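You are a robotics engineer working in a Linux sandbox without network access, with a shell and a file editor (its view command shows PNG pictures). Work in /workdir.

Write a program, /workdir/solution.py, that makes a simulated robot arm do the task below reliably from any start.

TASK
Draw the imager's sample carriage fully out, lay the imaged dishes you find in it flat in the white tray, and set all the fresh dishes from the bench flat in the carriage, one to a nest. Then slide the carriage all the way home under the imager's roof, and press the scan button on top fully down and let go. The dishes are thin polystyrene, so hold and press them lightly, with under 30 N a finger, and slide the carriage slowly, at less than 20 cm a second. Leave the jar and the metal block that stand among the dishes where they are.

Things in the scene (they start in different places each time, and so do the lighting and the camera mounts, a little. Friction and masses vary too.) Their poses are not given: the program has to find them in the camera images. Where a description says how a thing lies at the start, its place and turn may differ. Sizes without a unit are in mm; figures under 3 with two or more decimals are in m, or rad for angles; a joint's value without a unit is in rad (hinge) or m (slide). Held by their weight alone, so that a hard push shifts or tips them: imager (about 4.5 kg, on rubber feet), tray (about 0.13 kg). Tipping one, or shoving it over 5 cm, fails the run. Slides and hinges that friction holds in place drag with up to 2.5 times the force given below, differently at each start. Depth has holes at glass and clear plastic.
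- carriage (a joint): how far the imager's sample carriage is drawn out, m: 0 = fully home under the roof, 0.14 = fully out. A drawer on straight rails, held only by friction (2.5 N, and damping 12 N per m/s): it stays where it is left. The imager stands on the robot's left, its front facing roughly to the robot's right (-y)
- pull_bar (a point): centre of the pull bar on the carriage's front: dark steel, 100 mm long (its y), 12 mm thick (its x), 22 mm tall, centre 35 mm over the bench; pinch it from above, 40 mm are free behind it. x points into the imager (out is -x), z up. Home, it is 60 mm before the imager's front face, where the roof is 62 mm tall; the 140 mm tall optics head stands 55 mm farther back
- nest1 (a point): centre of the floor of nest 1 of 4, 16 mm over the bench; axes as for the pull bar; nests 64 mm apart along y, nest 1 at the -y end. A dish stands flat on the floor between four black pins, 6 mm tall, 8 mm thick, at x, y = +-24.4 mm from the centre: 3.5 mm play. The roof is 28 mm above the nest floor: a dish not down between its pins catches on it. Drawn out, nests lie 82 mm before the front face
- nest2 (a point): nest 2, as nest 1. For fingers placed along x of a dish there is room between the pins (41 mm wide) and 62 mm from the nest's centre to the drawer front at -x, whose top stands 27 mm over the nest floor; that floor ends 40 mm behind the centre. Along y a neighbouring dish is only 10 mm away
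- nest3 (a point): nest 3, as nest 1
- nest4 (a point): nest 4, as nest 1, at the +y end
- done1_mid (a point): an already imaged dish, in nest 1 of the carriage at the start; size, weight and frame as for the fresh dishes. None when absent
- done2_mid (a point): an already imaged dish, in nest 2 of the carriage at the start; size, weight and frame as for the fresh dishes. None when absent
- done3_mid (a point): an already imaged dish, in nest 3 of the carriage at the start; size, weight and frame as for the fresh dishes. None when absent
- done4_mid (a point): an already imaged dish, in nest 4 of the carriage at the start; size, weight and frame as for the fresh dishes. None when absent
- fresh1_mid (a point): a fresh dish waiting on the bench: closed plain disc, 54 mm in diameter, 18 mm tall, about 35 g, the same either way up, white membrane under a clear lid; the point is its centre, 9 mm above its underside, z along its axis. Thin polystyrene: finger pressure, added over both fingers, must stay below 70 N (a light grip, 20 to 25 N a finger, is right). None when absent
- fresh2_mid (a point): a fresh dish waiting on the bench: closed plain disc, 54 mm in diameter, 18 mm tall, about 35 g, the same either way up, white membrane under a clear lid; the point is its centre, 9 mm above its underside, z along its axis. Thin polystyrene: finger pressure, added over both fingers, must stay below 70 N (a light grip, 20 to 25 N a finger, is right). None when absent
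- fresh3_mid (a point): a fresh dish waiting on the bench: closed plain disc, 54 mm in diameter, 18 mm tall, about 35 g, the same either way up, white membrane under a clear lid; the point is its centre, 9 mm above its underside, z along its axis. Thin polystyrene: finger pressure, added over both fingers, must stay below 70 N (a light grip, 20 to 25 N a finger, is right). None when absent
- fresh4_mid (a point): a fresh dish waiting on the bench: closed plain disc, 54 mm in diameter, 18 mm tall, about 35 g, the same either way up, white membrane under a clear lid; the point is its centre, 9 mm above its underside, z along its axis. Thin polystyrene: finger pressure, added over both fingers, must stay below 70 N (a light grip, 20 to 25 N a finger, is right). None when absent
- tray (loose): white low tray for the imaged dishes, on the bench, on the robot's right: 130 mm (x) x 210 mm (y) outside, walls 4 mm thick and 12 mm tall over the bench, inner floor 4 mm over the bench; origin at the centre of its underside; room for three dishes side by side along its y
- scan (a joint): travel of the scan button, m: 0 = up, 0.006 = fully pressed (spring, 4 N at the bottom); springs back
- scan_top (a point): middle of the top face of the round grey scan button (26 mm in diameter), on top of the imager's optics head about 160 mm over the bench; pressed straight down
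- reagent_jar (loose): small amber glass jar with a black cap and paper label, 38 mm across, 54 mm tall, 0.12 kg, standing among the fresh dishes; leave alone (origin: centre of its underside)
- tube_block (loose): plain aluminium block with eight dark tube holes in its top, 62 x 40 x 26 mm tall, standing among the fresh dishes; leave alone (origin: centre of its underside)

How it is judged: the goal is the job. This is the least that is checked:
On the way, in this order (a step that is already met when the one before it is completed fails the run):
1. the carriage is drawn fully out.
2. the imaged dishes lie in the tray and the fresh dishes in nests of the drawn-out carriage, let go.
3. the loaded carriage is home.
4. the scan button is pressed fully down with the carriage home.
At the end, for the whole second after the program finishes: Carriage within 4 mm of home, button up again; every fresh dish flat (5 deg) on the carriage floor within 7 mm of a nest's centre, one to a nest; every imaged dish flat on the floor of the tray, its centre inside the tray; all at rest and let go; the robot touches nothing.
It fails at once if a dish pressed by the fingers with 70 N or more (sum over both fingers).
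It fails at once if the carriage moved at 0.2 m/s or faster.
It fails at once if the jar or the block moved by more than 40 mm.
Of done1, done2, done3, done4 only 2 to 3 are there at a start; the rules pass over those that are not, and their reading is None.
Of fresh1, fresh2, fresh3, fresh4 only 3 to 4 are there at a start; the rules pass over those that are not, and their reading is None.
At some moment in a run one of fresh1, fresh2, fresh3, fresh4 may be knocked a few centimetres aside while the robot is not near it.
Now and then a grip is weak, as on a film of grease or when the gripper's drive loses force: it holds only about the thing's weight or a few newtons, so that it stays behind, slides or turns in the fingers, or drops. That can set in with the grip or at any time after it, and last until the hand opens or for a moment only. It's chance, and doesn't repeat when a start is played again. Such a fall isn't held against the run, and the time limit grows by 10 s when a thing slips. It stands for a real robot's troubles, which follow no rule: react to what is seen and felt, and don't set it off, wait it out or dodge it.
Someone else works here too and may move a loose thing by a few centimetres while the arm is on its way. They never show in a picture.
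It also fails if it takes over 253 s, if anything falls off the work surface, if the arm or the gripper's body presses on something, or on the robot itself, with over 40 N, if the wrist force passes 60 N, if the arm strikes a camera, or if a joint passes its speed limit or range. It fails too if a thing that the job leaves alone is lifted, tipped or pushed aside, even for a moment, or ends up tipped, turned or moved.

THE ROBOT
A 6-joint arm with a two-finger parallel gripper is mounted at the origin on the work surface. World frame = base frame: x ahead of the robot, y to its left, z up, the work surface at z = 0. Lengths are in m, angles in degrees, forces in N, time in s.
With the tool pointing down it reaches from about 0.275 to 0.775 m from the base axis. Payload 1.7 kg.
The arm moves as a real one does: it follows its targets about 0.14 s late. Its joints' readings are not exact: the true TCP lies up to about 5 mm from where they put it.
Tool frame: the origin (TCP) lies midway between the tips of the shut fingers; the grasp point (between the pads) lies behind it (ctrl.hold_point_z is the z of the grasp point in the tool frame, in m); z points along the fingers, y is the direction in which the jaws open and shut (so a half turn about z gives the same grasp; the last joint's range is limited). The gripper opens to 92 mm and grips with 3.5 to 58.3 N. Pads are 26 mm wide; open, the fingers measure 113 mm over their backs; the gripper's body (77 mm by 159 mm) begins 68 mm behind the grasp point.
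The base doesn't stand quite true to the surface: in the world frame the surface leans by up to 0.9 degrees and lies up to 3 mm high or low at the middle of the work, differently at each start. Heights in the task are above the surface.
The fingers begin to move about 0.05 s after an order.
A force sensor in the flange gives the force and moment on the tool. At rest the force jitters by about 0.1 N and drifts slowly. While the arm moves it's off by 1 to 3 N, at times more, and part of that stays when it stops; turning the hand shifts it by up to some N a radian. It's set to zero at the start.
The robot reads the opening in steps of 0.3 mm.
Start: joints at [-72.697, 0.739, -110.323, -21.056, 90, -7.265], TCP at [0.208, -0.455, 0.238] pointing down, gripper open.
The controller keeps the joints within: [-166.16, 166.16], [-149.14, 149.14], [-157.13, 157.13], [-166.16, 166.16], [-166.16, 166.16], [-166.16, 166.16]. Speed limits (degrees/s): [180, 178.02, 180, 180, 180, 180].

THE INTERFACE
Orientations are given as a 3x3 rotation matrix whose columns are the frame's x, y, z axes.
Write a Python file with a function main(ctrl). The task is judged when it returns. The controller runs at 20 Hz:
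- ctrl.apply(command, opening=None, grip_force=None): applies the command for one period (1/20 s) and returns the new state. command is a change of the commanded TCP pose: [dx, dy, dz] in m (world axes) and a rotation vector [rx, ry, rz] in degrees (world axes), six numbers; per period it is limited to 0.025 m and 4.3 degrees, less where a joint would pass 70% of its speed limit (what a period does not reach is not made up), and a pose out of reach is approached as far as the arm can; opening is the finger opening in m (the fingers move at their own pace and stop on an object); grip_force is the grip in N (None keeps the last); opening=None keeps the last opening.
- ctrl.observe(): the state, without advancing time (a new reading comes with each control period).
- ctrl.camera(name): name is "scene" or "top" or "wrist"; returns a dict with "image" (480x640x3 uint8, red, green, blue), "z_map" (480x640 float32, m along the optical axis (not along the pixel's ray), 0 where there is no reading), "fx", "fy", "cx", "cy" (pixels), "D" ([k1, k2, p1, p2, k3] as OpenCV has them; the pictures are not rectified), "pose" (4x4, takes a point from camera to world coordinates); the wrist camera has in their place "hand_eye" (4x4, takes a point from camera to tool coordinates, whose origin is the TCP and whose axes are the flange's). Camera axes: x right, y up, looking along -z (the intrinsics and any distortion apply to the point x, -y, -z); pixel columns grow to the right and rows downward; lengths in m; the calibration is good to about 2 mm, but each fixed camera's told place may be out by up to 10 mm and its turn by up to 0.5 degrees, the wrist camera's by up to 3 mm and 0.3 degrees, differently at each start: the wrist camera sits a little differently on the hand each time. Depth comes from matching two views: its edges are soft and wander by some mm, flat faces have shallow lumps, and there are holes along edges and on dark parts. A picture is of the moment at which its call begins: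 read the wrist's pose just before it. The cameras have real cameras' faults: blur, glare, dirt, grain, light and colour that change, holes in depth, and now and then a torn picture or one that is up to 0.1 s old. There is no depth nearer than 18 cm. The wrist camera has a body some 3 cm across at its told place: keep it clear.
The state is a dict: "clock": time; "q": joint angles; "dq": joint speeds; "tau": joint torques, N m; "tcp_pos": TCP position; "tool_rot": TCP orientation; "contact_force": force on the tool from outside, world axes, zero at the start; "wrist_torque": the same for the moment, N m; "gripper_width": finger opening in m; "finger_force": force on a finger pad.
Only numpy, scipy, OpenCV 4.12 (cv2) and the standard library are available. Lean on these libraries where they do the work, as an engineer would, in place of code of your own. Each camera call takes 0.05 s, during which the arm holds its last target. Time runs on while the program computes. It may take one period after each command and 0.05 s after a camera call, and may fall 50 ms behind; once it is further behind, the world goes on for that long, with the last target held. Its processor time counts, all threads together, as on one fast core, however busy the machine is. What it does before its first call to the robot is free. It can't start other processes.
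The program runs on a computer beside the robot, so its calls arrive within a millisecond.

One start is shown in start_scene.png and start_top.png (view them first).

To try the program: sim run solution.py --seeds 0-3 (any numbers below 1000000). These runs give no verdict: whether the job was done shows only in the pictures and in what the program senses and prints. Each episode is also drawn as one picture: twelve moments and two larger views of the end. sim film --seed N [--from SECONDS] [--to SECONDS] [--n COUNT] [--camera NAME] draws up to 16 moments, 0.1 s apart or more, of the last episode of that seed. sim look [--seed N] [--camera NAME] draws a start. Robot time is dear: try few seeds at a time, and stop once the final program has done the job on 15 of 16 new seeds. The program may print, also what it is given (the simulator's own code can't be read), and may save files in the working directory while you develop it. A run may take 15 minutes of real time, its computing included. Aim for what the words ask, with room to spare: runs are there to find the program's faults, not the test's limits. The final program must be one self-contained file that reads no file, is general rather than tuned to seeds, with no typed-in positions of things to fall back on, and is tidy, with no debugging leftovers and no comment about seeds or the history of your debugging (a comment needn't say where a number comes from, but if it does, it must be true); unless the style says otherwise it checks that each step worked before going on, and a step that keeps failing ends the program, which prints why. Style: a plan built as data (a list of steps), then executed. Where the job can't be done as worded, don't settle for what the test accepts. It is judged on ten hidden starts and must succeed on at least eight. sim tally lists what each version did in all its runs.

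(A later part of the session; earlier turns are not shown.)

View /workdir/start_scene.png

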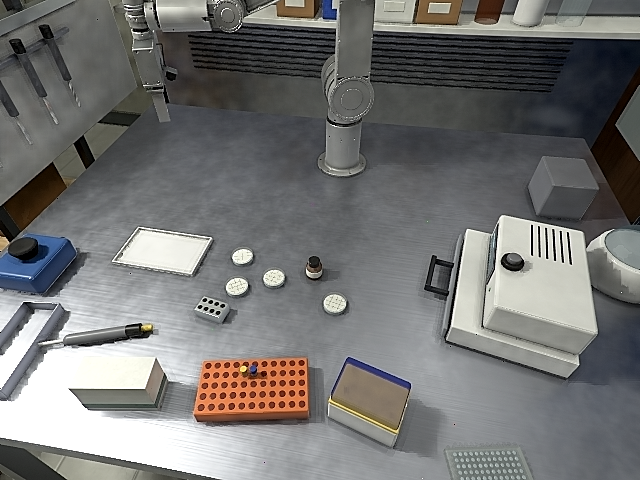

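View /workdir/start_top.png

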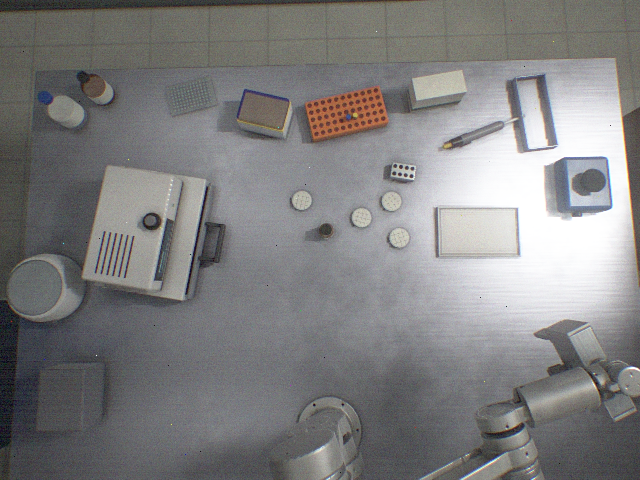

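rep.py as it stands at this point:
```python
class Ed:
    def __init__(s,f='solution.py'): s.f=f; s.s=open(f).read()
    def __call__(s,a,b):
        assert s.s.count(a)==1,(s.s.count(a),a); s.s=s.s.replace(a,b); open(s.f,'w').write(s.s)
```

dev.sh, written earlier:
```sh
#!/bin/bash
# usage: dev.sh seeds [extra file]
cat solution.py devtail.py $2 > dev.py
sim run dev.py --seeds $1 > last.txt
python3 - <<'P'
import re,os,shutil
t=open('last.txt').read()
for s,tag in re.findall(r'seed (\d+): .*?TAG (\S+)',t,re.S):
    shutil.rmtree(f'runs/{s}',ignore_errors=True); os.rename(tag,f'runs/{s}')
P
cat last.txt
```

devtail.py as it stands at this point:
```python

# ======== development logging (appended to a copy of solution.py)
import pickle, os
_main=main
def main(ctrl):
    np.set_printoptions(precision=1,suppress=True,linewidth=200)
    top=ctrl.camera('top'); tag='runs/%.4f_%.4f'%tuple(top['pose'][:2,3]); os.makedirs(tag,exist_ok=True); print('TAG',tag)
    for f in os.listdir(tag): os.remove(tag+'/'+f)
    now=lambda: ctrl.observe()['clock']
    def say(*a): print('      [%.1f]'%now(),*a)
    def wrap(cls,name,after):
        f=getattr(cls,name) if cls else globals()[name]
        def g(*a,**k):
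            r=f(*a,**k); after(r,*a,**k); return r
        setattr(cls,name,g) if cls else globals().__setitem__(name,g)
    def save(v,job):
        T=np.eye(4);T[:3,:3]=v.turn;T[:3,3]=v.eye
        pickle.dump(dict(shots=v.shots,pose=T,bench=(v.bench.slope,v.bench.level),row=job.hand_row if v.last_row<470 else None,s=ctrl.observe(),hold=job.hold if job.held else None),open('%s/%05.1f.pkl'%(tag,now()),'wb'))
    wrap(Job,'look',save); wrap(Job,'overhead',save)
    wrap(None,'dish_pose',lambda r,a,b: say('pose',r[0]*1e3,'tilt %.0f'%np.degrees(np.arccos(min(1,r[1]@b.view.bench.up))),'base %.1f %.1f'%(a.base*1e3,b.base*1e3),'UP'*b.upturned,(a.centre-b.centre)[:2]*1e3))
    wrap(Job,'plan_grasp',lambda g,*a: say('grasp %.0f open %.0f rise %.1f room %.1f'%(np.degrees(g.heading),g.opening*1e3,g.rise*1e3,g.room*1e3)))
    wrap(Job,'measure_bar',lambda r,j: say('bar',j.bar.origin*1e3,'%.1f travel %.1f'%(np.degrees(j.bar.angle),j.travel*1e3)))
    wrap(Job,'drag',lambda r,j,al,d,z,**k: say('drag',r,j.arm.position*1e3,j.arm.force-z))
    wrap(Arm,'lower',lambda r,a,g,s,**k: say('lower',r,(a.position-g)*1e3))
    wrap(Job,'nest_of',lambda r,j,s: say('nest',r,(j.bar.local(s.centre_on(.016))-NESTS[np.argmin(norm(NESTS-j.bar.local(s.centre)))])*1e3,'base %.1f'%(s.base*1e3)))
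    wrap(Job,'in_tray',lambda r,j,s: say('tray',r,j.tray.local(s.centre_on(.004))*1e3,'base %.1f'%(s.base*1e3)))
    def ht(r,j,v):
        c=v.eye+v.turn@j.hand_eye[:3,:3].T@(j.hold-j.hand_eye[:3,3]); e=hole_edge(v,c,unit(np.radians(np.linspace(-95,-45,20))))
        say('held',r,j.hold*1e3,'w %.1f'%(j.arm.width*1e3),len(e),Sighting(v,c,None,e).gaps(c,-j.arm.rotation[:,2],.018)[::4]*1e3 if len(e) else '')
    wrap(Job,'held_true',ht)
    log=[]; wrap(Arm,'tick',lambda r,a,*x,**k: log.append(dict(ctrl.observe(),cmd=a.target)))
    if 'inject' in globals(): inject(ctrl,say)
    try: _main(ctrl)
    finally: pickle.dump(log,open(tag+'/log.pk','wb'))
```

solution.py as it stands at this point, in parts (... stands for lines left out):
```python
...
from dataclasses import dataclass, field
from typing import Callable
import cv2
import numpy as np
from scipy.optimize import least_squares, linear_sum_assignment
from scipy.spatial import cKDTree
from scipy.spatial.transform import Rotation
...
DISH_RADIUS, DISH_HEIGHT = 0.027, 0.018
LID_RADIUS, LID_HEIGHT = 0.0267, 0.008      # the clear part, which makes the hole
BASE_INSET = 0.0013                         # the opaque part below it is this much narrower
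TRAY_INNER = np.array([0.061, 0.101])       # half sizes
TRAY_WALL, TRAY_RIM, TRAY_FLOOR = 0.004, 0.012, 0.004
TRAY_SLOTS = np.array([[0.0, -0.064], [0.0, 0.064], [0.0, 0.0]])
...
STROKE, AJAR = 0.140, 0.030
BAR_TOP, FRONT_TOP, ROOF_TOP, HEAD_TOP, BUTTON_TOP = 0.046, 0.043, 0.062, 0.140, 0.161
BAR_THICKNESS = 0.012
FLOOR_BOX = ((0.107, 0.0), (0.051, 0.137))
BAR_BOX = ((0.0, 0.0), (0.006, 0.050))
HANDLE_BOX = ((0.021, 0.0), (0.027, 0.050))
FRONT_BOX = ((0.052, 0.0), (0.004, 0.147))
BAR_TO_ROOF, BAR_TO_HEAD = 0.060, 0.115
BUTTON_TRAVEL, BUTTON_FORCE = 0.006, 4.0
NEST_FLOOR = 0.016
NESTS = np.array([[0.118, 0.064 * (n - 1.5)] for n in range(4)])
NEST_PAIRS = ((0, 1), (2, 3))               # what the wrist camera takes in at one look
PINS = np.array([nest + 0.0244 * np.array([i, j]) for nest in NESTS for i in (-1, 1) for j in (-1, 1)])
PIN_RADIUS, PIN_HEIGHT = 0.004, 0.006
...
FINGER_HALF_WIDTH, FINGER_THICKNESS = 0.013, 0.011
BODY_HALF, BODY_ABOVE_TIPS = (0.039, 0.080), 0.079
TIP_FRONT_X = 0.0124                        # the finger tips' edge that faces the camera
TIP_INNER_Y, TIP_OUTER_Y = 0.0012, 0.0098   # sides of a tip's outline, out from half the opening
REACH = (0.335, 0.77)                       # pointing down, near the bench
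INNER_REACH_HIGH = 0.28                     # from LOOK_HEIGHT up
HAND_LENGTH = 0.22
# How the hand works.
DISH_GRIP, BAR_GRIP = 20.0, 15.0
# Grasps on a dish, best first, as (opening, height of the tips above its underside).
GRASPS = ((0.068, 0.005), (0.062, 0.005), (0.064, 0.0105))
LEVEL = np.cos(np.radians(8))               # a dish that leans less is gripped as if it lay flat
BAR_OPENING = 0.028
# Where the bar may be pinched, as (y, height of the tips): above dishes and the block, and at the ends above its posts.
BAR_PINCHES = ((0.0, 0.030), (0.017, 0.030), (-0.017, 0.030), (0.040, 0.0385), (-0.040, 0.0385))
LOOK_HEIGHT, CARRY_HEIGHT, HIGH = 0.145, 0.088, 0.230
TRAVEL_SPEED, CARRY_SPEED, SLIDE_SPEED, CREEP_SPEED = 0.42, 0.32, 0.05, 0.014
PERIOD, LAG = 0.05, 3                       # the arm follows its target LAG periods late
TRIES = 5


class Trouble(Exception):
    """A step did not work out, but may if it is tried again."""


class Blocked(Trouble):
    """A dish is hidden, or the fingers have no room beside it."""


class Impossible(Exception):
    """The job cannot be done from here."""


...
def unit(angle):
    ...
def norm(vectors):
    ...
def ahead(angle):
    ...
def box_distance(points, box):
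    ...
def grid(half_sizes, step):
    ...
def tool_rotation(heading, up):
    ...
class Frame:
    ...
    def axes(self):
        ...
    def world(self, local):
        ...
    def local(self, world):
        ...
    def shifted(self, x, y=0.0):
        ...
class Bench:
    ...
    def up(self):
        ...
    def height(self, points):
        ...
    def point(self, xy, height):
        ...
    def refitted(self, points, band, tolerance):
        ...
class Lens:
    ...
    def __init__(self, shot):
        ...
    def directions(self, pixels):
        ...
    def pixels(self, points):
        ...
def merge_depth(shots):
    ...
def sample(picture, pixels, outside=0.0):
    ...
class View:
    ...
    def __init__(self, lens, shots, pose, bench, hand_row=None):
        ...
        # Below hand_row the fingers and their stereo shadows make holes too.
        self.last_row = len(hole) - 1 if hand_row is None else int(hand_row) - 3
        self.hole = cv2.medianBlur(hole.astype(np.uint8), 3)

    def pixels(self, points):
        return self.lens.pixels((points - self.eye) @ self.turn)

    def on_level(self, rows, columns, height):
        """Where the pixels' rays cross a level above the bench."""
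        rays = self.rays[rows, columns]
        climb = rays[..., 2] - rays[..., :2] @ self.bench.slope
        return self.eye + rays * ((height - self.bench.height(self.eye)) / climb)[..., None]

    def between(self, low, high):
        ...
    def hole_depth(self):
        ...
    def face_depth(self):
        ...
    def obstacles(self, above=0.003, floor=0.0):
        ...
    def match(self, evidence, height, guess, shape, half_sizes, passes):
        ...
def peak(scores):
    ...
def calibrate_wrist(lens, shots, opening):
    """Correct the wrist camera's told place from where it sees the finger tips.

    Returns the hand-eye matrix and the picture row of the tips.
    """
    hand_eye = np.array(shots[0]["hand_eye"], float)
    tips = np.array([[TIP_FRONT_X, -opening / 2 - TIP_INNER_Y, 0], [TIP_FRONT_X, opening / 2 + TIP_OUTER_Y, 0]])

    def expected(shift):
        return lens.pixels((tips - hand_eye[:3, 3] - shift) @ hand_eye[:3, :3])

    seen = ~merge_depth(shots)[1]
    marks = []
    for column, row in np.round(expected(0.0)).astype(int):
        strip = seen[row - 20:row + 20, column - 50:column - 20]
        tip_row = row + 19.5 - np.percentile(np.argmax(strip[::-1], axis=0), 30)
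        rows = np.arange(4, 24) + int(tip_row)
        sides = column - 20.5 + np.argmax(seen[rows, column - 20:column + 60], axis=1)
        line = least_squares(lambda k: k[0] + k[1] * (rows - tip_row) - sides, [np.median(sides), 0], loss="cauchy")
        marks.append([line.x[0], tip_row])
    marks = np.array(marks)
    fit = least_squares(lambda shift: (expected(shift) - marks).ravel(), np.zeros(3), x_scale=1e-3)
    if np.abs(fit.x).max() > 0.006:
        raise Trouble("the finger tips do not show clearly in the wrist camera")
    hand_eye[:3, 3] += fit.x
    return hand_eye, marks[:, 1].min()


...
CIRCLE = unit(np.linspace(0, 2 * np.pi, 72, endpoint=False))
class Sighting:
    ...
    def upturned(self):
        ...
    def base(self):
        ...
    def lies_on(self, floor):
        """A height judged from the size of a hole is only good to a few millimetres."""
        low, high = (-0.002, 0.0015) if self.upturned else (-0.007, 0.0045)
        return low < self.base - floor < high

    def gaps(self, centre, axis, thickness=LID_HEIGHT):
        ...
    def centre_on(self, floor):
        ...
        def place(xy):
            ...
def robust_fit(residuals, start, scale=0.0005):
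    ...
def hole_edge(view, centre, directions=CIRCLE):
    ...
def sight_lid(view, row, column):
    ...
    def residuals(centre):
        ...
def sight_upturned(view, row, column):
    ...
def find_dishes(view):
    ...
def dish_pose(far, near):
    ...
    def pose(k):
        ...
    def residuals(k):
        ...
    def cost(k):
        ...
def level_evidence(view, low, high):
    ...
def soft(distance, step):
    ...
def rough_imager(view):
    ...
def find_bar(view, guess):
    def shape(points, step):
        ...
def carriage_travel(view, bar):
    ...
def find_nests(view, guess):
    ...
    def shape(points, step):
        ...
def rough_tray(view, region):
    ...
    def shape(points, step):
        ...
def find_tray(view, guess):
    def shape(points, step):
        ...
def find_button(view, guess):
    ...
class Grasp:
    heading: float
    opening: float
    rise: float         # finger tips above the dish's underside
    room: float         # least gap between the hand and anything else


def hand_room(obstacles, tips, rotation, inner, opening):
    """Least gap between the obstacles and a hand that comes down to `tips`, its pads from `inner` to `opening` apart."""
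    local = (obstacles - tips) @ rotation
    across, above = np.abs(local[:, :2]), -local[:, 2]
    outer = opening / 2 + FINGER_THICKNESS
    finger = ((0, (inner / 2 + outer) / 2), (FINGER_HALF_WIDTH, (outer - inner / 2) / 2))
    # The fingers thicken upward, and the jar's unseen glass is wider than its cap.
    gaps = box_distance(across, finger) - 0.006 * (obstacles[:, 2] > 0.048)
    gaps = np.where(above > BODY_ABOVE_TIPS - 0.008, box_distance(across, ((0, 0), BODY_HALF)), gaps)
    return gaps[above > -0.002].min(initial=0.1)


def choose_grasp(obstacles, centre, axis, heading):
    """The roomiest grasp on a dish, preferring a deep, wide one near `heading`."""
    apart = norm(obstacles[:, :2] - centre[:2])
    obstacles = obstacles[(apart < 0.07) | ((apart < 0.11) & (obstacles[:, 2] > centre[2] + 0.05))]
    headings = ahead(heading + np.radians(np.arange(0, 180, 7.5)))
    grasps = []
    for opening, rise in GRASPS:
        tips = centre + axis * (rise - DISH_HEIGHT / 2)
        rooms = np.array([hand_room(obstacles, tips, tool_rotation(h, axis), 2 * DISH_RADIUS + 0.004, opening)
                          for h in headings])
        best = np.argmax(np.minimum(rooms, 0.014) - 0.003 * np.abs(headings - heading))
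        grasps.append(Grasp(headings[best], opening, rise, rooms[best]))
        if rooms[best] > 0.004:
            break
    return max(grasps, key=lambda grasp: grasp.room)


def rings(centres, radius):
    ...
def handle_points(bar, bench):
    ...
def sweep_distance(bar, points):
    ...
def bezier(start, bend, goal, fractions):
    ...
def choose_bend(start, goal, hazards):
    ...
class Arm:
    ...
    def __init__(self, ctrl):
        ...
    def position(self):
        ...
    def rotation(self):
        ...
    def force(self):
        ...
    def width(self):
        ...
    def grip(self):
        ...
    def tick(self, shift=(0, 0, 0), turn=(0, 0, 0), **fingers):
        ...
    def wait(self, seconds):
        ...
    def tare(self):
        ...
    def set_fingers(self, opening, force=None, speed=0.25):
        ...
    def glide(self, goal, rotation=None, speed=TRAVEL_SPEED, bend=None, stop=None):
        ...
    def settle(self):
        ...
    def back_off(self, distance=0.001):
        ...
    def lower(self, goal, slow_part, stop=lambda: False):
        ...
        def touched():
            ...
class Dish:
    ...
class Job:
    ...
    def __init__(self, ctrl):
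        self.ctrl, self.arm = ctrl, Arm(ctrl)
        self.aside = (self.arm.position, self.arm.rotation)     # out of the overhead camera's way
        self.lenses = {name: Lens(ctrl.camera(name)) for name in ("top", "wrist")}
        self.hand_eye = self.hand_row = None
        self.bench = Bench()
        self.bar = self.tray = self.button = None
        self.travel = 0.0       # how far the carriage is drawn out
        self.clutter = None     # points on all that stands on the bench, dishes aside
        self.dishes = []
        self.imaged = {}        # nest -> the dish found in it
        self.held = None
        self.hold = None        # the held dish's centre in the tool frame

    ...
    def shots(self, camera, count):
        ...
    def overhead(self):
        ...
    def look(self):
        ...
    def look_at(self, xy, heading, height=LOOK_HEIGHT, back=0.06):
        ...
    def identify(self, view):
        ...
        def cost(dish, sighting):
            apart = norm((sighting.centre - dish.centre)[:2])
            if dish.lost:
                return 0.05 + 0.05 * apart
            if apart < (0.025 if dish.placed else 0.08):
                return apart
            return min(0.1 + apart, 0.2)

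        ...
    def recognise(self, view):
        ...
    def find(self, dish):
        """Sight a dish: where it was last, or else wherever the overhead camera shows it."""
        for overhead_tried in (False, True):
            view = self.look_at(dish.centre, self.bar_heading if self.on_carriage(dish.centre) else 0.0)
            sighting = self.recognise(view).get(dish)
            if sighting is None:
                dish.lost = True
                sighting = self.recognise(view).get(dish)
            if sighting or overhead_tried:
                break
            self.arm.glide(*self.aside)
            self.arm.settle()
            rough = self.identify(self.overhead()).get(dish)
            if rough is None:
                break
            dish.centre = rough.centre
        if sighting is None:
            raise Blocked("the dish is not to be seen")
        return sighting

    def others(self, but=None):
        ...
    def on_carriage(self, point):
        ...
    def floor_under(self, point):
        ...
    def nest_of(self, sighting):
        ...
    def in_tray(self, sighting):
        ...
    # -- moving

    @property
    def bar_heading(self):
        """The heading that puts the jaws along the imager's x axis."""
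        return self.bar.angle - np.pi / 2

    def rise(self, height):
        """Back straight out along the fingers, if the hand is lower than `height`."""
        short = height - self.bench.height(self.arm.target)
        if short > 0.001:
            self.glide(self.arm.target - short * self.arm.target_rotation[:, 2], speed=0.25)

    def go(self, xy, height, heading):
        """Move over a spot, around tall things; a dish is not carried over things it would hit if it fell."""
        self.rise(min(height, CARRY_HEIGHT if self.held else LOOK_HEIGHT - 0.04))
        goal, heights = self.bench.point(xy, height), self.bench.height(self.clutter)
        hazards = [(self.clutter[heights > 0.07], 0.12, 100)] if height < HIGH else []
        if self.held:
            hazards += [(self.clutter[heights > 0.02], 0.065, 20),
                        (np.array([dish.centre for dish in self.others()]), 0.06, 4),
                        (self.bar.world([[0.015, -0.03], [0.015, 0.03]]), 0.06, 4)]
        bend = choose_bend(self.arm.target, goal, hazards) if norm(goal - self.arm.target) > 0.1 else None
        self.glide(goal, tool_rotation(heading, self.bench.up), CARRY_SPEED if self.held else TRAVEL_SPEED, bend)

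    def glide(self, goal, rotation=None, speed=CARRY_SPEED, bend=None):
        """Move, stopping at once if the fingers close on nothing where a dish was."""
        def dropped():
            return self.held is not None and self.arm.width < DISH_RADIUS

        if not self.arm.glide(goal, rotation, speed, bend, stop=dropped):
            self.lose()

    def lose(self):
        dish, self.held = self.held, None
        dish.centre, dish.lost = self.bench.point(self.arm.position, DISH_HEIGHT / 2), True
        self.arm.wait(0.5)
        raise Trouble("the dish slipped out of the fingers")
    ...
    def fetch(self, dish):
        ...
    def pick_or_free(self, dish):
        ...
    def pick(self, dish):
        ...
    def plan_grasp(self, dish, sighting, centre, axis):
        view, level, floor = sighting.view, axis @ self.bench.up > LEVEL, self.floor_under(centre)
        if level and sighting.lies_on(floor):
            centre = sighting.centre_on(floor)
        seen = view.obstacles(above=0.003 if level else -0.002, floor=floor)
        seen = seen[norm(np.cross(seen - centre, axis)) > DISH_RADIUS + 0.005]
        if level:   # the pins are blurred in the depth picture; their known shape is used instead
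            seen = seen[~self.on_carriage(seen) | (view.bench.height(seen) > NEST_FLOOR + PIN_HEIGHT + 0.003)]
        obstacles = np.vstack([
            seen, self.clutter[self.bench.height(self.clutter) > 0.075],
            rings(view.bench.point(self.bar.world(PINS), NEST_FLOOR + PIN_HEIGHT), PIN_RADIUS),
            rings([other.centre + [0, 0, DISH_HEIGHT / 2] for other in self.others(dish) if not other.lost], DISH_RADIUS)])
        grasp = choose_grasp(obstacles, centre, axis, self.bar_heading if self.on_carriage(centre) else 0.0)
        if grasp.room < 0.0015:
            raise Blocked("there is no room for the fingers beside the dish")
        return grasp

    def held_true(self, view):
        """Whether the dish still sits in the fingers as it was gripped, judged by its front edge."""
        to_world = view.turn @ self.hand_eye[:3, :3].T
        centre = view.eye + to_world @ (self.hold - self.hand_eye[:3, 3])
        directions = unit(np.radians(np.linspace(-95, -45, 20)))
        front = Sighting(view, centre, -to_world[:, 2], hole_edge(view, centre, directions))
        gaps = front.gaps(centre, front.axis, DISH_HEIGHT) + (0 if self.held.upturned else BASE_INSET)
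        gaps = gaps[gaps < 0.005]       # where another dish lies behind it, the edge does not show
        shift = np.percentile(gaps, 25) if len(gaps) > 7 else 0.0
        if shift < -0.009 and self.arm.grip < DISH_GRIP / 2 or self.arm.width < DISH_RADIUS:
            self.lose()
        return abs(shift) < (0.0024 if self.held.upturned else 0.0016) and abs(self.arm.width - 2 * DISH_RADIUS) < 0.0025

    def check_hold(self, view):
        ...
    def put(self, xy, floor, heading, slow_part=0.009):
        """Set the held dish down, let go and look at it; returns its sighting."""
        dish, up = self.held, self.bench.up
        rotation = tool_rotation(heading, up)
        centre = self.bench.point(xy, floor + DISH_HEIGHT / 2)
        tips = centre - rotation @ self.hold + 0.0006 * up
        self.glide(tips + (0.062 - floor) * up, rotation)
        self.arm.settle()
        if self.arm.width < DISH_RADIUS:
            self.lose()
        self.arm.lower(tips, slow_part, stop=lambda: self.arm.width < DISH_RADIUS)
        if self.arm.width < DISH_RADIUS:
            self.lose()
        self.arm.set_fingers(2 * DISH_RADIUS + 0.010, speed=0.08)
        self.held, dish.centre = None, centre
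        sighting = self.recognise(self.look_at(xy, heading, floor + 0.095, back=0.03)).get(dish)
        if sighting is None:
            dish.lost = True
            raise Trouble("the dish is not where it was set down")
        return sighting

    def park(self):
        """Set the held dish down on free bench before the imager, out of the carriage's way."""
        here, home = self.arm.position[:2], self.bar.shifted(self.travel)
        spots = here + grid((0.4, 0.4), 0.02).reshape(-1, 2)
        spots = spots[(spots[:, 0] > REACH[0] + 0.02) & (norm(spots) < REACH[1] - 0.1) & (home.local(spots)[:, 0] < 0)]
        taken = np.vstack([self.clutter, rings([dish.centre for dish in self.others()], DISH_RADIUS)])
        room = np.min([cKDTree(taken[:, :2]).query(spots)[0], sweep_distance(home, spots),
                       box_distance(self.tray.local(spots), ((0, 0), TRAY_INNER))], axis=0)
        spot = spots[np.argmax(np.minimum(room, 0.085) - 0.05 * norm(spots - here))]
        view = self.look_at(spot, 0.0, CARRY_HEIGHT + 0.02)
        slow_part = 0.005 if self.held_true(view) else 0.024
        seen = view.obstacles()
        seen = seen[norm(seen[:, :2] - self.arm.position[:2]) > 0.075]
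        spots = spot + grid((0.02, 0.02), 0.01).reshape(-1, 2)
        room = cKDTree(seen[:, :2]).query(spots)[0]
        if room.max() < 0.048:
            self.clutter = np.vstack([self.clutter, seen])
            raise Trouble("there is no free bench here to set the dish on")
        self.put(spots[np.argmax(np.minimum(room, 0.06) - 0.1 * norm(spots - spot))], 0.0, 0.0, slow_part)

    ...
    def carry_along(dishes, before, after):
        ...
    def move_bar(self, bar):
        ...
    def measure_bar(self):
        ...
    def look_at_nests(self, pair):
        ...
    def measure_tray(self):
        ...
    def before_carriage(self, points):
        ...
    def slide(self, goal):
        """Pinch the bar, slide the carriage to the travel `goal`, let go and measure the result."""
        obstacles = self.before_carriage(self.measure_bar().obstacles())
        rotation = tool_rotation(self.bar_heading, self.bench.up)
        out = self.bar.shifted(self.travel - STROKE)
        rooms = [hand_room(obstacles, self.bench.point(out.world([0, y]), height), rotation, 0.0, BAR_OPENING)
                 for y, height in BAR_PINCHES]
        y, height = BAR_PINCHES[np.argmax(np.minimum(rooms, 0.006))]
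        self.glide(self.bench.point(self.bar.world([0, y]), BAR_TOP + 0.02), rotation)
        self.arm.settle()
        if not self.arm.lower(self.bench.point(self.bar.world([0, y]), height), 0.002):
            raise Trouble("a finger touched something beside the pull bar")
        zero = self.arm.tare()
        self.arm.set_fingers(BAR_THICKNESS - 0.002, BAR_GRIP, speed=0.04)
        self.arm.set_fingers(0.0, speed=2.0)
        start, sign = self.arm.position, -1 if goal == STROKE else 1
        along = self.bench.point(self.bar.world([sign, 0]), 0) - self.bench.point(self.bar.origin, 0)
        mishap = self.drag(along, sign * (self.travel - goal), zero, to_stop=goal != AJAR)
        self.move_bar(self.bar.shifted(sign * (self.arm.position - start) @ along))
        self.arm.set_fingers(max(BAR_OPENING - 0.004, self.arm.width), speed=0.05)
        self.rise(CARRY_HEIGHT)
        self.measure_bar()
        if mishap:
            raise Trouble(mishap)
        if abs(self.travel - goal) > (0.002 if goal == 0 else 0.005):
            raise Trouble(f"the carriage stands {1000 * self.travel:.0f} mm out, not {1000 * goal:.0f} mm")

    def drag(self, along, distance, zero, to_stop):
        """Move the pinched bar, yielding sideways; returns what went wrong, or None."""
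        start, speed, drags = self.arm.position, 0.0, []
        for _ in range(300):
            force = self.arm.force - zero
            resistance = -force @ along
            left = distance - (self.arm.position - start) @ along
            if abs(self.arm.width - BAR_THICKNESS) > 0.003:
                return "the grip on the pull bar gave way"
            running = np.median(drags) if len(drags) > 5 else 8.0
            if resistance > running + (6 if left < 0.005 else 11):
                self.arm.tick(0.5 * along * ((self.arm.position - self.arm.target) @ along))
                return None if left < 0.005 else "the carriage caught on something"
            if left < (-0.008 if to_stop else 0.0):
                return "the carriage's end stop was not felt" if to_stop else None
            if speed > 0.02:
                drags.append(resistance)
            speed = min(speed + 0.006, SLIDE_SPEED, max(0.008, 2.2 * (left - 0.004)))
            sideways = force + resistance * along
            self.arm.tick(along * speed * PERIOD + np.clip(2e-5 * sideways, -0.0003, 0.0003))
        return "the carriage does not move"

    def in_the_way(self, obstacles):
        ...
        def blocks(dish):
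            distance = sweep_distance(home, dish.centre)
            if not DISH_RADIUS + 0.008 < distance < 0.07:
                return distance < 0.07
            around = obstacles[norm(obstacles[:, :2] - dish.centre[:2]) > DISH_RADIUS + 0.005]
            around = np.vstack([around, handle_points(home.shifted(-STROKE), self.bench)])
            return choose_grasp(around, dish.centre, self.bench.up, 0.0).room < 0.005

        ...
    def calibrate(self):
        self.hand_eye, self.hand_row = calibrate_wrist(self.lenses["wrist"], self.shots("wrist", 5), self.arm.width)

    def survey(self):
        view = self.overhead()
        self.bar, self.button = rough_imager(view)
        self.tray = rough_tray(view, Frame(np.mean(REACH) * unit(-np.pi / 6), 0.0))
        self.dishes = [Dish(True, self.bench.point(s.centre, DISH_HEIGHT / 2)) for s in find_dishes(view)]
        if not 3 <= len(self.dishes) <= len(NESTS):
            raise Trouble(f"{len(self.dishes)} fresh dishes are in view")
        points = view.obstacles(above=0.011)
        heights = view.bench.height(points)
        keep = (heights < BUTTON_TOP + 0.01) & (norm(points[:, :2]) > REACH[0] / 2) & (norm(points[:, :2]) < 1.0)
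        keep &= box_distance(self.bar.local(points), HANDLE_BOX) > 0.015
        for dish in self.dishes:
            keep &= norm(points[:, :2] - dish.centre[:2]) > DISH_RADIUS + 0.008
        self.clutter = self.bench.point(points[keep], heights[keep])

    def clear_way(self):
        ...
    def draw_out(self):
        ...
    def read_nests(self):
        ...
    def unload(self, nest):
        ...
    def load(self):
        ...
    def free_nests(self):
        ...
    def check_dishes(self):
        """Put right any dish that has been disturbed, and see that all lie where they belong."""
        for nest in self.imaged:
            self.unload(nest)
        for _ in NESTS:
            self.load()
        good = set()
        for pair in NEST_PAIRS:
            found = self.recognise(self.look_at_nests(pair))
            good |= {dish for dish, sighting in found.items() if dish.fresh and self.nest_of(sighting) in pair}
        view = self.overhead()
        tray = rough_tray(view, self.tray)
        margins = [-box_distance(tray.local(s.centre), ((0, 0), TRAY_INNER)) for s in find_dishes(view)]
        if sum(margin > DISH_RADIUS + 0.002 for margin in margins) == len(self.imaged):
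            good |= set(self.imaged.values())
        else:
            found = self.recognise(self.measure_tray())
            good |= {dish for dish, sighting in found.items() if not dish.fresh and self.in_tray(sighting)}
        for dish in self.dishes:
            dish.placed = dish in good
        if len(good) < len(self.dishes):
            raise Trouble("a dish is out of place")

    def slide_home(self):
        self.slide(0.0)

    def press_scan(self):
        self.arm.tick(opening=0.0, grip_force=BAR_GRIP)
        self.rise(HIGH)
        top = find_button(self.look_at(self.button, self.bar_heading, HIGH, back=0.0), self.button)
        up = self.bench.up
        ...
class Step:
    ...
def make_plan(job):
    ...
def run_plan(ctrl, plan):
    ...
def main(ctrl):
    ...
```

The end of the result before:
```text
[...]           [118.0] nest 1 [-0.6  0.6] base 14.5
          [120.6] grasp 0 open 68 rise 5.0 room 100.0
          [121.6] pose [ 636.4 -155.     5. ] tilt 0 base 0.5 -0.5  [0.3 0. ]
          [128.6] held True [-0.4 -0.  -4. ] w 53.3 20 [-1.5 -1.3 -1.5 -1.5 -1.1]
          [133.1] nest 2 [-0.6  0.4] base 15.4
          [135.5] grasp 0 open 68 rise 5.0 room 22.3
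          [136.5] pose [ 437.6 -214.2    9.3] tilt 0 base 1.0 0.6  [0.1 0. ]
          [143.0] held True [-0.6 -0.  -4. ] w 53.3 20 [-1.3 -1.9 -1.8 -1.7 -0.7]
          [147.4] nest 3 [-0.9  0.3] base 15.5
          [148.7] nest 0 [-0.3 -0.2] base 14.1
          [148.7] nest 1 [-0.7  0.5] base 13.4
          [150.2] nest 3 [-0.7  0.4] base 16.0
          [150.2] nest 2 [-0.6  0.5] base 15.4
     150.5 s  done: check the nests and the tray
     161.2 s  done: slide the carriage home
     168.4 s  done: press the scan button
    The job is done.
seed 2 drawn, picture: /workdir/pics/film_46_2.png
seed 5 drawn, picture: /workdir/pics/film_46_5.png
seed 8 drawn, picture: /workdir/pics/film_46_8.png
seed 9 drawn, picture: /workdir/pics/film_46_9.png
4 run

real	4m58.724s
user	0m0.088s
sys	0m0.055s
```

```bash
cd /workdir; python3 - <<'E'
from rep import Ed
rep=Ed()
rep("(-0.002, 0.0015) if self.upturned else (-0.007, 0.0045)","(-0.002, 0.0015) if self.upturned else (-0.008, 0.0055)")
rep('''    def on_level(self''','''    def shows(self, point):
        """Whether most of a dish at this point would be in the picture."""
        column, row = self.pixels(point)
        margin = 0.7 * DISH_RADIUS / self.pixel
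        return margin < column < self.hole.shape[1] - margin and margin < row < self.last_row - margin

    def on_level(self''')
rep('''                return 0.05 + 0.05 * apart
            if apart < (0.025 if dish.placed else 0.08):
''','''                return 0.04 + 0.3 * min(apart, 0.1) + 0.03 * apart
            if apart < (0.08 if view.shows(dish.centre) and not dish.placed else 0.03):
''')
rep('''            self.arm.glide(*self.aside)
''','''            self.go(self.aside, HIGH, 0.0)
''')
rep("self.aside = (self.arm.position, self.arm.rotation)     # out of the overhead camera's way","self.aside = self.arm.position      # out of the overhead camera's way")
rep("hazards = [(self.clutter[heights > 0.07], 0.12, 100)] if height < HIGH else []","hazards = [(self.clutter[heights > 0.07], 0.12, 100)] if self.bench.height(self.arm.target) < HIGH - 0.01 else []")
rep("(np.array([dish.centre for dish in self.others()]), 0.06, 4),","(np.array([dish.centre for dish in self.others() if not dish.placed]), 0.08, 7),")
rep("def hand_room(obstacles, tips, rotation, inner, opening):\n    \"\"\"Least gap between the obstacles and a hand that comes down to `tips`, its pads from `inner` to `opening` apart.\"\"\"",
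    "def hand_room(obstacles, bench, tips, rotation, inner, opening):\n    \"\"\"Least gap between the obstacles and a hand that comes down to `tips` and shuts from `opening` to `inner`.\"\"\"")
rep("0.006 * (obstacles[:, 2] > 0.048)","0.006 * (bench.height(obstacles) > BAR_TOP + 0.003)")
rep("def choose_grasp(obstacles, centre","def choose_grasp(obstacles, bench, centre")
rep("hand_room(obstacles, tips, tool_rotation","hand_room(obstacles, bench, tips, tool_rotation")
rep("choose_grasp(obstacles, centre, axis, self.bar_heading if self.on_carriage(centre) else 0.0)","choose_grasp(obstacles, view.bench, centre, axis, self.heading_at(centre))")
rep("self.look_at(dish.centre, self.bar_heading if self.on_carriage(dish.centre) else 0.0)","self.look_at(dish.centre, self.heading_at(dish.centre))")
rep('''    def rise(self, height):''','''    def heading_at(self, point):
        return self.bar_heading if self.on_carriage(point) else 0.0

    def rise(self, height):''')
rep("choose_grasp(around, dish.centre","choose_grasp(around, self.bench, dish.centre")
rep('''        rooms = [hand_room(obstacles, self.bench.point(out.world([0, y]), height), rotation, 0.0, BAR_OPENING)
                 for y, height in BAR_PINCHES]
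''','''        pinches = [self.bench.point(out.world([0, y]), height) for y, height in BAR_PINCHES]
        rooms = [hand_room(obstacles, self.bench, tips, rotation, 0.0, BAR_OPENING) for tips in pinches]
''')
rep("if rooms[best] > 0.004:","if rooms[best] > 0.003:")
rep("seen = seen[norm(seen[:, :2] - self.arm.position[:2]) > 0.075]","seen = seen[seen[:, 0] > self.arm.position[0] + 0.008]      # ahead of the held dish's own hole")
rep("if np.abs(fit.x).max() > 0.006:","if np.abs(fit.x).max() > 0.007 or np.abs(fit.fun).max() > 2:")
rep('''        self.hand_eye, self.hand_row = calibrate_wrist(self.lenses["wrist"], self.shots("wrist", 5), self.arm.width)
''','''        try:
            self.hand_eye, self.hand_row = calibrate_wrist(self.lenses["wrist"], self.shots("wrist", 5), self.arm.width)
        except Trouble:
            self.glide(self.arm.target + [0, 0, 0.04])      # for another background behind the fingers
            self.arm.settle()
            raise
''')
s=rep.s
a=s.index("        good = set()\n"); b=s.index("        for dish in self.dishes:\n            dish.placed = dish in good")
rep(s[a:b],'''        found = self.recognise(self.measure_tray())
        good = {dish for dish, sighting in found.items() if not dish.fresh and self.in_tray(sighting)}
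        for pair in NEST_PAIRS:
            found = self.recognise(self.look_at_nests(pair))
            good |= {dish for dish, sighting in found.items() if dish.fresh and self.nest_of(sighting) in pair}
''')
rep('''        self.slide(0.0)
''','''        try:
            self.slide(0.0)
        except Blocked:
            self.draw_out()
            self.check_dishes()
            raise
''')
rep('"""A dish is hidden, or the fingers have no room beside it."""','"""Something is in the way of the camera, the fingers or the carriage."""')
rep("raise Trouble(mishap)","raise mishap")
rep('return "the grip on the pull bar gave way"','return Trouble("the grip on the pull bar gave way")')
rep('else "the carriage caught on something"','else Blocked("the carriage caught on something")')
rep('''return "the carriage's end stop was not felt" if''','''return Trouble("the carriage's end stop was not felt") if''')
rep('return "the carriage does not move"','return Trouble("the carriage does not move")')
rep("0.42, 0.32, 0.05, 0.014","0.42, 0.32, 0.045, 0.014")
rep('''        if self.arm.width < DISH_RADIUS:
            self.lose()
        self.arm.lower(tips, slow_part, stop=lambda: self.arm.width < DISH_RADIUS)
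        if self.arm.width < DISH_RADIUS:
''','''        self.arm.lower(tips, slow_part, stop=self.dropped)
        if self.dropped():
''')
rep('''    def glide(self, goal, rotation=None, speed=CARRY_SPEED, bend=None):
        """Move, stopping at once if the fingers close on nothing where a dish was."""
        def dropped():
            return self.held is not None and self.arm.width < DISH_RADIUS

        if not self.arm.glide(goal, rotation, speed, bend, stop=dropped):
            self.lose()
''','''    def glide(self, goal, rotation=None, speed=CARRY_SPEED, bend=None):
        if not self.arm.glide(goal, rotation, speed, bend, stop=self.dropped):
            self.lose()

    def dropped(self):
        """Whether the fingers have closed on nothing where a dish was."""
        return self.held is not None and self.arm.width < DISH_RADIUS
''')
rep("if shift < -0.009 and self.arm.grip < DISH_GRIP / 2 or self.arm.width < DISH_RADIUS:","if self.dropped() or (shift < -0.009 and self.arm.grip < DISH_GRIP / 2):")
rep=Ed('devtail.py')
rep("    try: _main(ctrl)\n","""    def keep():
        sh=[ctrl.camera('top') for _ in range(3)]; v=View(Lens(sh[0]),sh,sh[0]['pose'],Bench()); out=[]
        for lo,hi,a,b in((.049,.06,30,200),(.022,.031,150,500)):
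            n,lab,st,_=cv2.connectedComponentsWithStats(cv2.morphologyEx(((v.height>lo)&(v.height<hi)).astype(np.uint8),cv2.MORPH_OPEN,np.ones((5,5),np.uint8)))
            out+=[p*1e3 for i in range(1,n) if a<st[i,4]<b and .3<(p:=v.points[lab==i][:,:2].mean(0))[0]<.72 and -.3<p[1]<.12]
        return out
    k0=keep()
    try: _main(ctrl); print('KEEP',k0,keep())
""")
E
cat > inj2.py <<'E'

def inject(ctrl,say):
    """Development only: rare paths. End pinch, a loose bar grip, a dish let go over the pins, one dropped close to the base, one under the handle."""
    mode=int(abs(ctrl.camera('top')['pose'][0,3])*1e4)
    G=globals(); G['BAR_PINCHES']=BAR_PINCHES[3+mode%2:4+mode%2]
    put,drag,tick=Job.put,Job.drag,Arm.tick; st=dict(n=0,d=0,t=0)
    def drag2(j,*a,**k):
        st['d']+=1
        if st['d']==1: st['t']=30
        return drag(j,*a,**k)
    def tick2(a,*x,**k):
        if st['t']:
            st['t']-=1
            if st['t']==0: k['grip_force']=3.5; k['opening']=.02; say('INJECT bar slack')
        tick(a,*x,**k)
    def put2(j,xy,floor,heading,*a):
        if floor==NEST_FLOOR:
            st['n']+=1
            if st['n']==1: say('INJECT off pins'); xy=xy+np.array([.006,.004])
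            if st['n']==3:
                say('INJECT near base'); d=j.held; j.go(np.array([.36,-.06]),.088,0.); R=tool_rotation(0.,np.array([.2,0,.98])/norm(np.array([.2,0,.98])))
                j.glide(j.bench.point(np.array([.298,-.05]),.03),R); j.arm.settle(); j.arm.set_fingers(.068); j.arm.set_fingers(0); j.rise(.1) if False else None; j.lose()
            if st['n']==5:
                say('INJECT by handle'); b=j.bar; j.go(b.world([-.045,0.]),.088,j.bar_heading+np.pi/2*.99); j.glide(j.bench.point(b.world([-.04,0]),.007)); j.glide(j.bench.point(b.world([-.024,0]),.007),speed=.03); j.arm.settle(); j.arm.set_fingers(.064); j.held.centre=j.arm.position; j.held=None; j.rise(.1); raise Trouble('injected')
        return put(j,xy,floor,heading,*a)
    Job.put,Job.drag,Arm.tick=put2,drag2,tick2
E
time ./dev.sh 6,21 inj2.py | grep -v 'done: empty\|done: load' 
```

```text
seed 6: ran (207.74 s, 3.49 s of it while the program computed)
  peaks (forces smoothed over 0.04 s; joint_speed as a share of its limit): {'wrist_N': 17.36, 'joint_speed': 0.55}; upsets: ['fresh1 knocked at 18.4 s']
  printed:
    TAG runs/0.3906_-0.0116
       0.6 s  done: calibrate the wrist camera
       0.8 s  try 1 to survey the bench failed: 5 fresh dishes are in view
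       1.1 s  try 2 to survey the bench failed: 5 fresh dishes are in view
       1.3 s  try 3 to survey the bench failed: 5 fresh dishes are in view
       1.6 s  done: survey the bench
          [7.2] bar [454.5 303.8] 86.5 travel 0.1
       7.2 s  done: clear the carriage's way
          [7.9] bar [454.8 303.8] 86.8 travel -0.1
          [9.9] lower True [-0.5 -0.2 -0.5]
          [12.3] INJECT bar slack
          [12.4] drag the grip on the pull bar gave way [412.9 251.1  41.3] [0.7 4.4 2.1]
          [14.4] bar [452.3 248.4] 86.4 travel 55.3
      14.4 s  try 1 to draw the carriage out failed: the grip on the pull bar gave way
          [15.0] bar [452.3 248.4] 86.3 travel 55.3
          [17.0] lower True [-0.3 -0.4 -0.4]
          [21.1] drag None [408.8 166.1  41.6] [ 4.4 13.2 -4.6]
          [23.2] bar [447.9 164.9] 86.5 travel 138.8
      23.2 s  done: draw the carriage out
      25.7 s  done: find the imaged dishes
          [26.6] grasp -3 open 68 rise 5.0 room 7.1
          [27.6] pose [486.9 280.9  25.4] tilt 0 base 14.6 14.5  [-0.1  0. ]
          [30.1] lower True [-0.2 -0.1 -0.6]
          [34.8] held True [ 0.6  0.  -4.6] w 53.3 20 [-1.1 -0.9 -1.3 -1.  -0.7]
          [39.1] lower False [ 0.3 -0.1  0.5]
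          [40.8] tray True [  0.3 -63.9] base 3.9
          [44.1] grasp -3 open 68 rise 5.0 room 5.3
          [45.1] pose [419.2 281.2  25.7] tilt 0 base 14.7 13.8  [ 0.2 -0.1]
          [47.5] lower True [-0.3 -0.1 -0.6]
          [52.1] held True [ 0.8  0.  -4.6] w 53.3 20 [-0.8 -0.9 -0.8 -0.7 -0.7]
          [56.4] lower False [ 0.  -0.  -0.1]
          [58.1] tray True [-0.1 64.1] base 3.5
          [61.0] grasp -3 open 68 rise 5.0 room 6.6
          [62.1] pose [358.8 284.1  28.3] tilt 0 base 16.4 15.6  [-0.1  0. ]
          [64.5] lower True [-0.2 -0.  -0.5]
          [69.1] held True [ 0.7  0.  -4.5] w 53.3 20 [-1.1 -1.3 -1.1 -1.  -0.7]
          [73.5] lower False [ 0.1 -0.1  0.1]
          [75.2] tray True [0.1 0.1] base 5.2
          [77.9] grasp 0 open 68 rise 5.0 room 100.0
          [78.9] pose [520.5  82.3  10.8] tilt 0 base 0.6 0.5  [-0.4  0.1]
          [81.3] lower True [ 0.4 -0.6 -0.2]
          [84.0] held True [-0.6  0.  -4. ] w 53.3 20 [-0.8 -1.4 -1.  -1.3 -0.5]
          [84.1] INJECT off pins
          [86.8] lower False [ 0.8 -0.5  3.4]
          [88.5] nest None [ 2.4 -5.5] base 17.4
      88.5 s  try 1 to load fresh dish 1, if there is one failed: the dish is not down between its pins
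          [89.4] grasp -3 open 64 rise 10.5 room 20.9
          [90.3] pose [556.2 279.9  26.6] tilt 0 base 18.1 16.7  [-0.2 -0. ]
          [92.7] lower True [ 0.1 -0.2 -0.5]
          [94.7] held True [0.5 0.  1. ] w 53.0 20 [-1.1 -1.3 -0.9 -1.2 -0.6]
          [97.4] lower True [ 0.1 -0.3 -0.5]
          [99.1] nest 0 [ 0.3 -0.1] base 15.9
          [101.2] grasp 0 open 68 rise 5.0 room 100.0
          [102.3] pose [ 428.8 -114.6    9.9] tilt 0 base -1.0 -1.2  [0.1 0.2]
          [104.8] lower True [-0.2  0.1 -0.5]
          [108.7] held True [ 0.2  0.  -4.5] w 53.3 20 [-1.  -1.2 -1.  -1.2 -0.8]
          [108.8] INJECT near base
     112.6 s  try 1 to load fresh dish 2, if there is one failed: the dish slipped out of the fingers
          [114.3] grasp 0 open 68 rise 5.0 room 100.0
          [114.9] pose [297.6 -50.1  11.2] tilt 0 base -1.1 -1.2  [ 0.1 -0. ]
          [117.7] lower True [-0.9 -0.3 -0.9]
          [121.4] held True [ 0.8 -0.  -5. ] w 53.3 20 [-1.4 -1.4 -1.5 -1.  -0.7]
          [124.1] lower False [ 0.5 -0.5  0.2]
          [125.9] nest 1 [-0.9  0.1] base 14.3
          [128.1] grasp 0 open 68 rise 5.0 room 34.0
          [129.1] pose [720.1 -61.5   6.6] tilt 0 base -0.5 -0.3  [0.3 0.4]
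          [131.5] lower True [ 0.1 -0.1 -0.4]
          [135.7] held True [-0.7 -0.  -3.7] w 53.3 20 [-0.8 -1.3 -0.8 -1.2 -0.4]
          [135.8] INJECT by handle
     140.0 s  try 1 to load fresh dish 3, if there is one failed: injected
          [142.5] grasp -90 open 68 rise 5.0 room 4.1
          [144.9] pose [445.7 138.5  10.6] tilt 0 base -0.8 -0.8  [-0.1  0.2]
          [147.4] lower True [ 0.7 -0.4 -0.1]
          [150.9] held True [ 0.5  0.  -4. ] w 52.7 20 [-2.3 -2.  -1.2  0.2  2. ]
          [152.6] lower False [ 2.4 -0.2 16. ]
          [154.3] nest None [-1.2 -8.4] base 18.3
     154.3 s  try 2 to load fresh dish 3, if there is one failed: the dish is not down between its pins
          [155.2] grasp -3 open 64 rise 10.5 room 17.1
          [156.3] pose [431.1 281.7  30.6] tilt 10 base 18.7 16.5  [-0.   0.1]
          [156.3] grasp -3 open 68 rise 5.0 room 15.3
          [158.9] lower True [ 0.1 -0.2 -0.5]
          [161.1] held True [-0.1 -0.  -4.5] w 53.3 20 [-1.5 -1.3 -1.6 -1.1 -0.8]
          [163.8] lower True [-0.3  0.4 -0.5]
          [165.6] nest 2 [0.3 0.5] base 15.4
          [168.1] grasp 0 open 68 rise 5.0 room 100.0
          [169.1] pose [ 597.2 -239.     6.9] tilt 0 base -0.9 -1.2  [-0.1  0.2]
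          [171.4] lower True [-0.4  0.3 -0.9]
          [176.7] held True [-0.5 -0.  -3.9] w 53.3 20 [-0.9 -1.5 -1.3 -1.3 -0.4]
          [179.4] lower True [-0.9  0.1 -0.9]
          [181.1] nest 3 [-0.3  0.7] base 15.0
          [183.9] tray True [ 0.4 64.6] base 2.9
          [183.9] tray True [-0.1  0.7] base 4.5
          [183.9] tray True [ -0.4 -63.4] base 3.5
          [186.8] nest 1 [-0.9 -0.2] base 14.1
          [186.8] nest 0 [ 0.3 -0.4] base 15.6
          [188.0] nest 2 [0.2 0.7] base 14.9
          [188.0] nest 3 [-0.2  0.8] base 14.5
     188.0 s  done: check the nests and the tray
          [189.2] bar [448.2 164.9] 86.5 travel 138.8
          [191.2] lower True [-0.1  0.2 -0.3]
          [196.4] drag None [415.1 305.4  40.7] [ -5.7 -14.2   7.9]
          [198.4] bar [455. 304.] 86.8 travel -0.0
     198.5 s  done: slide the carriage home
     206.2 s  done: press the scan button
    The job is done.
    KEEP [array([532.1, -52.5], dtype=float32), array([ 522.2, -145.3], dtype=float32)] [array([531.1, -52.2], dtype=float32), array([ 523. , -146.1], dtype=float32)]
seed 21: ran (193.92 s, 2.82 s of it while the program computed)
  peaks (forces smoothed over 0.04 s; joint_speed as a share of its limit): {'wrist_N': 14.9, 'joint_speed': 0.56}; upsets: ['fresh2 knocked at 37.6 s']
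  printed:
    TAG runs/0.3903_0.0300
       0.6 s  done: calibrate the wrist camera
       0.8 s  done: survey the bench
          [6.5] bar [434.7 287.8] 80.1 travel 0.2
       6.6 s  done: clear the carriage's way
          [7.4] bar [434.6 287.6] 80.2 travel 0.3
          [9.5] lower True [ 0.2 -0.2 -0.1]
          [11.9] INJECT bar slack
          [12.0] drag the grip on the pull bar gave way [465.  226.7  36.9] [2.7 5.4 2.5]
          [14.1] bar [425.1 231.6] 79.8 travel 56.8
      14.1 s  try 1 to draw the carriage out failed: the grip on the pull bar gave way
          [14.7] bar [425.3 231.6] 79.8 travel 56.8
          [16.8] lower True [ 0.2 -0.3 -0. ]
          [20.8] drag None [451.1 143.3  38.1] [ 6.7 13.4 -4.9]
          [23.1] bar [411.7 150.2] 80.0 travel 139.3
      23.1 s  done: draw the carriage out
      25.6 s  done: find the imaged dishes
          [26.5] grasp -10 open 68 rise 5.0 room 7.3
          [27.6] pose [461.3 262.5  23.3] tilt 0 base 15.2 15.2  [-0.2 -0.3]
          [29.9] lower True [-0.1 -0.2 -0.5]
          [33.8] held True [ 0.1 -0.  -4.6] w 53.3 20 [-1.4 -1.2 -1.4 -1.4 -1. ]
          [38.1] lower False [ 0.7 -0.9  0.6]
          [39.9] tray True [  0.6 -64.6] base 4.6
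          [42.8] grasp -10 open 68 rise 5.0 room 5.8
          [43.8] pose [336.4 279.3  24.2] tilt 0 base 13.9 14.2  [ 0.  -0.3]
          [46.1] lower True [-0.  -0.2 -0.5]
          [50.0] held True [-0.  -0.  -4.5] w 53.3 20 [-1.  -1.1 -1.3 -1.3 -1.2]
          [54.4] lower False [ 0.4 -0.8  0.4]
          [56.0] tray True [ 0.3 63.5] base 3.7
          [59.0] grasp -38 open 68 rise 5.0 room 14.5
          [60.4] pose [540.6  23.    9.2] tilt 0 base 0.4 0.5  [-0.5 -0.3]
          [62.8] lower True [ 0.3 -0.2 -0.2]
          [65.8] held True [-0.7  0.  -3.9] w 53.3 20 [-0.9 -1.4 -1.3 -1.2 -0.8]
          [65.8] INJECT off pins
          [68.3] lower False [ 0.6 -0.   3.3]
          [70.0] nest None [ 3.8 -4.2] base 17.4
      70.0 s  try 1 to load fresh dish 1, if there is one failed: the dish is not down between its pins
          [71.0] grasp -10 open 68 rise 5.0 room 3.5
          [72.0] pose [530.8 253.3  24.2] tilt 0 base 18.4 17.2  [-0.3 -0.3]
          [74.4] lower True [-0.1 -0.2 -0.5]
          [76.5] held True [ 0.  -0.  -4.5] w 53.5 20 [-1.  -1.6 -1.1 -1.1 -0.6]
          [79.1] lower True [ 0.2 -0.2 -0.4]
          [80.8] nest 0 [-0.2 -0.8] base 16.3
          [82.7] grasp 0 open 68 rise 5.0 room 15.5
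          [83.7] pose [524.1 -92.6   8.4] tilt 0 base -1.1 -1.4  [ 0.2 -0.2]
          [86.1] lower True [ 0.3  0.2 -0.2]
          [89.7] held True [-0.5 -0.  -4. ] w 53.3 20 [-1.1 -1.5 -1.1 -1.4 -0.9]
          [89.8] INJECT near base
      94.2 s  try 1 to load fresh dish 2, if there is one failed: the dish slipped out of the fingers
          [95.8] grasp 0 open 68 rise 5.0 room 29.5
          [96.5] pose [297.4 -50.4  12.1] tilt 0 base -0.5 -0.7  [ 0. -0.]
          [99.2] lower True [-0.9 -0.4 -0.9]
          [103.1] held True [ 0.8 -0.  -5. ] w 53.3 20 [-2.  -2.2 -1.6 -1.6 -1.2]
          [105.8] lower False [ 0.6 -0.2  0.3]
          [107.5] nest 1 [-0.7  0.3] base 14.6
          [109.6] grasp 0 open 68 rise 5.0 room 100.0
          [110.5] pose [680.3 -66.4   6.5] tilt 0 base -0.1 -0.3  [-0.1 -0.1]
          [113.0] lower True [ 0.2  0.2 -0.2]
          [117.1] held True [-0.7  0.  -3.8] w 53.3 20 [-1.3 -1.1 -1.6 -1.2 -1.1]
          [117.2] INJECT by handle
     121.5 s  try 1 to load fresh dish 3, if there is one failed: injected
          [123.9] grasp 83 open 68 rise 5.0 room 4.2
          [126.2] pose [406.  124.4   9.8] tilt 0 base -1.4 -0.5  [ 0.3 -0.9]
          [128.6] lower True [-0.6 -0.2 -0.8]
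     129.5 s  try 2 to load fresh dish 3, if there is one failed: the grip on the dish is not firm
          [132.5] grasp 83 open 68 rise 5.0 room 4.1
          [134.8] pose [406.1 124.6  10. ] tilt 0 base -1.0 -0.3  [ 0.3 -0.9]
          [137.2] lower True [-0.6 -0.2 -0.8]
     138.8 s  try 3 to load fresh dish 3, if there is one failed: the dish slipped out of the fingers
          [141.5] grasp 83 open 68 rise 5.0 room 3.4
          [143.8] pose [406.2 125.3   9.7] tilt 0 base -1.3 -0.6  [ 0.3 -0.9]
          [146.2] lower True [-0.7 -0.2 -0.8]
          [149.8] held False [ 0.  -0.  -4.3] w 52.7 20 [-4.2 -4.4 -4.3 -3.7 -3.2]
          [152.2] held False [ 0.  -0.  -4.3] w 52.7 20 [-4.2 -4.4 -4.3 -4.  -3.2]
          [154.7] lower False [-0.3  0.  19.5]
     156.3 s  try 4 to load fresh dish 3, if there is one failed: the dish shifted in the fingers and was set down
          [157.5] grasp 0 open 68 rise 5.0 room 100.0
          [158.4] pose [341.7  56.6  10.7] tilt 0 base -0.3 -0.7  [ 0.1 -0.3]
          [161.1] lower True [ 0.7  0.1 -0.2]
          [163.9] held True [-1. -0. -4.] w 53.3 20 [-1.8 -1.9 -1.8 -1.8 -1.1]
          [166.6] lower True [-0.1 -0.3 -0.6]
          [168.3] nest 2 [-0.6  0.1] base 15.1
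          [170.6] tray True [ 1.1 64.3] base 3.0
          [170.6] tray True [ -0.2 -64.3] base 3.8
          [172.8] nest 0 [ 0.1 -0.8] base 15.3
          [172.8] nest 1 [-0.7  0.3] base 13.5
          [174.1] nest 2 [-0.5  0.3] base 14.7
     174.1 s  done: check the nests and the tray
          [175.3] bar [411.8 150.3] 79.9 travel 139.2
          [177.5] lower True [ 0.4 -0.3  0.1]
          [182.8] drag None [474.2 281.   36.3] [ -6.6 -12.8   7.2]
          [185.0] bar [434.4 287.6] 80.0 travel 0.4
     185.0 s  done: slide the carriage home
     192.4 s  done: press the scan button
    The job is done.
    KEEP [array([572.4, -16.1], dtype=float32)] [array([572. , -16.5], dtype=float32), array([ 601.9, -178. ], dtype=float32)]
seed 6 drawn, picture: /workdir/pics/film_48_6.png
seed 21 drawn, picture: /workdir/pics/film_48_21.png
2 run

real	6m13.094s
user	0m0.089s
sys	0m0.033s
```

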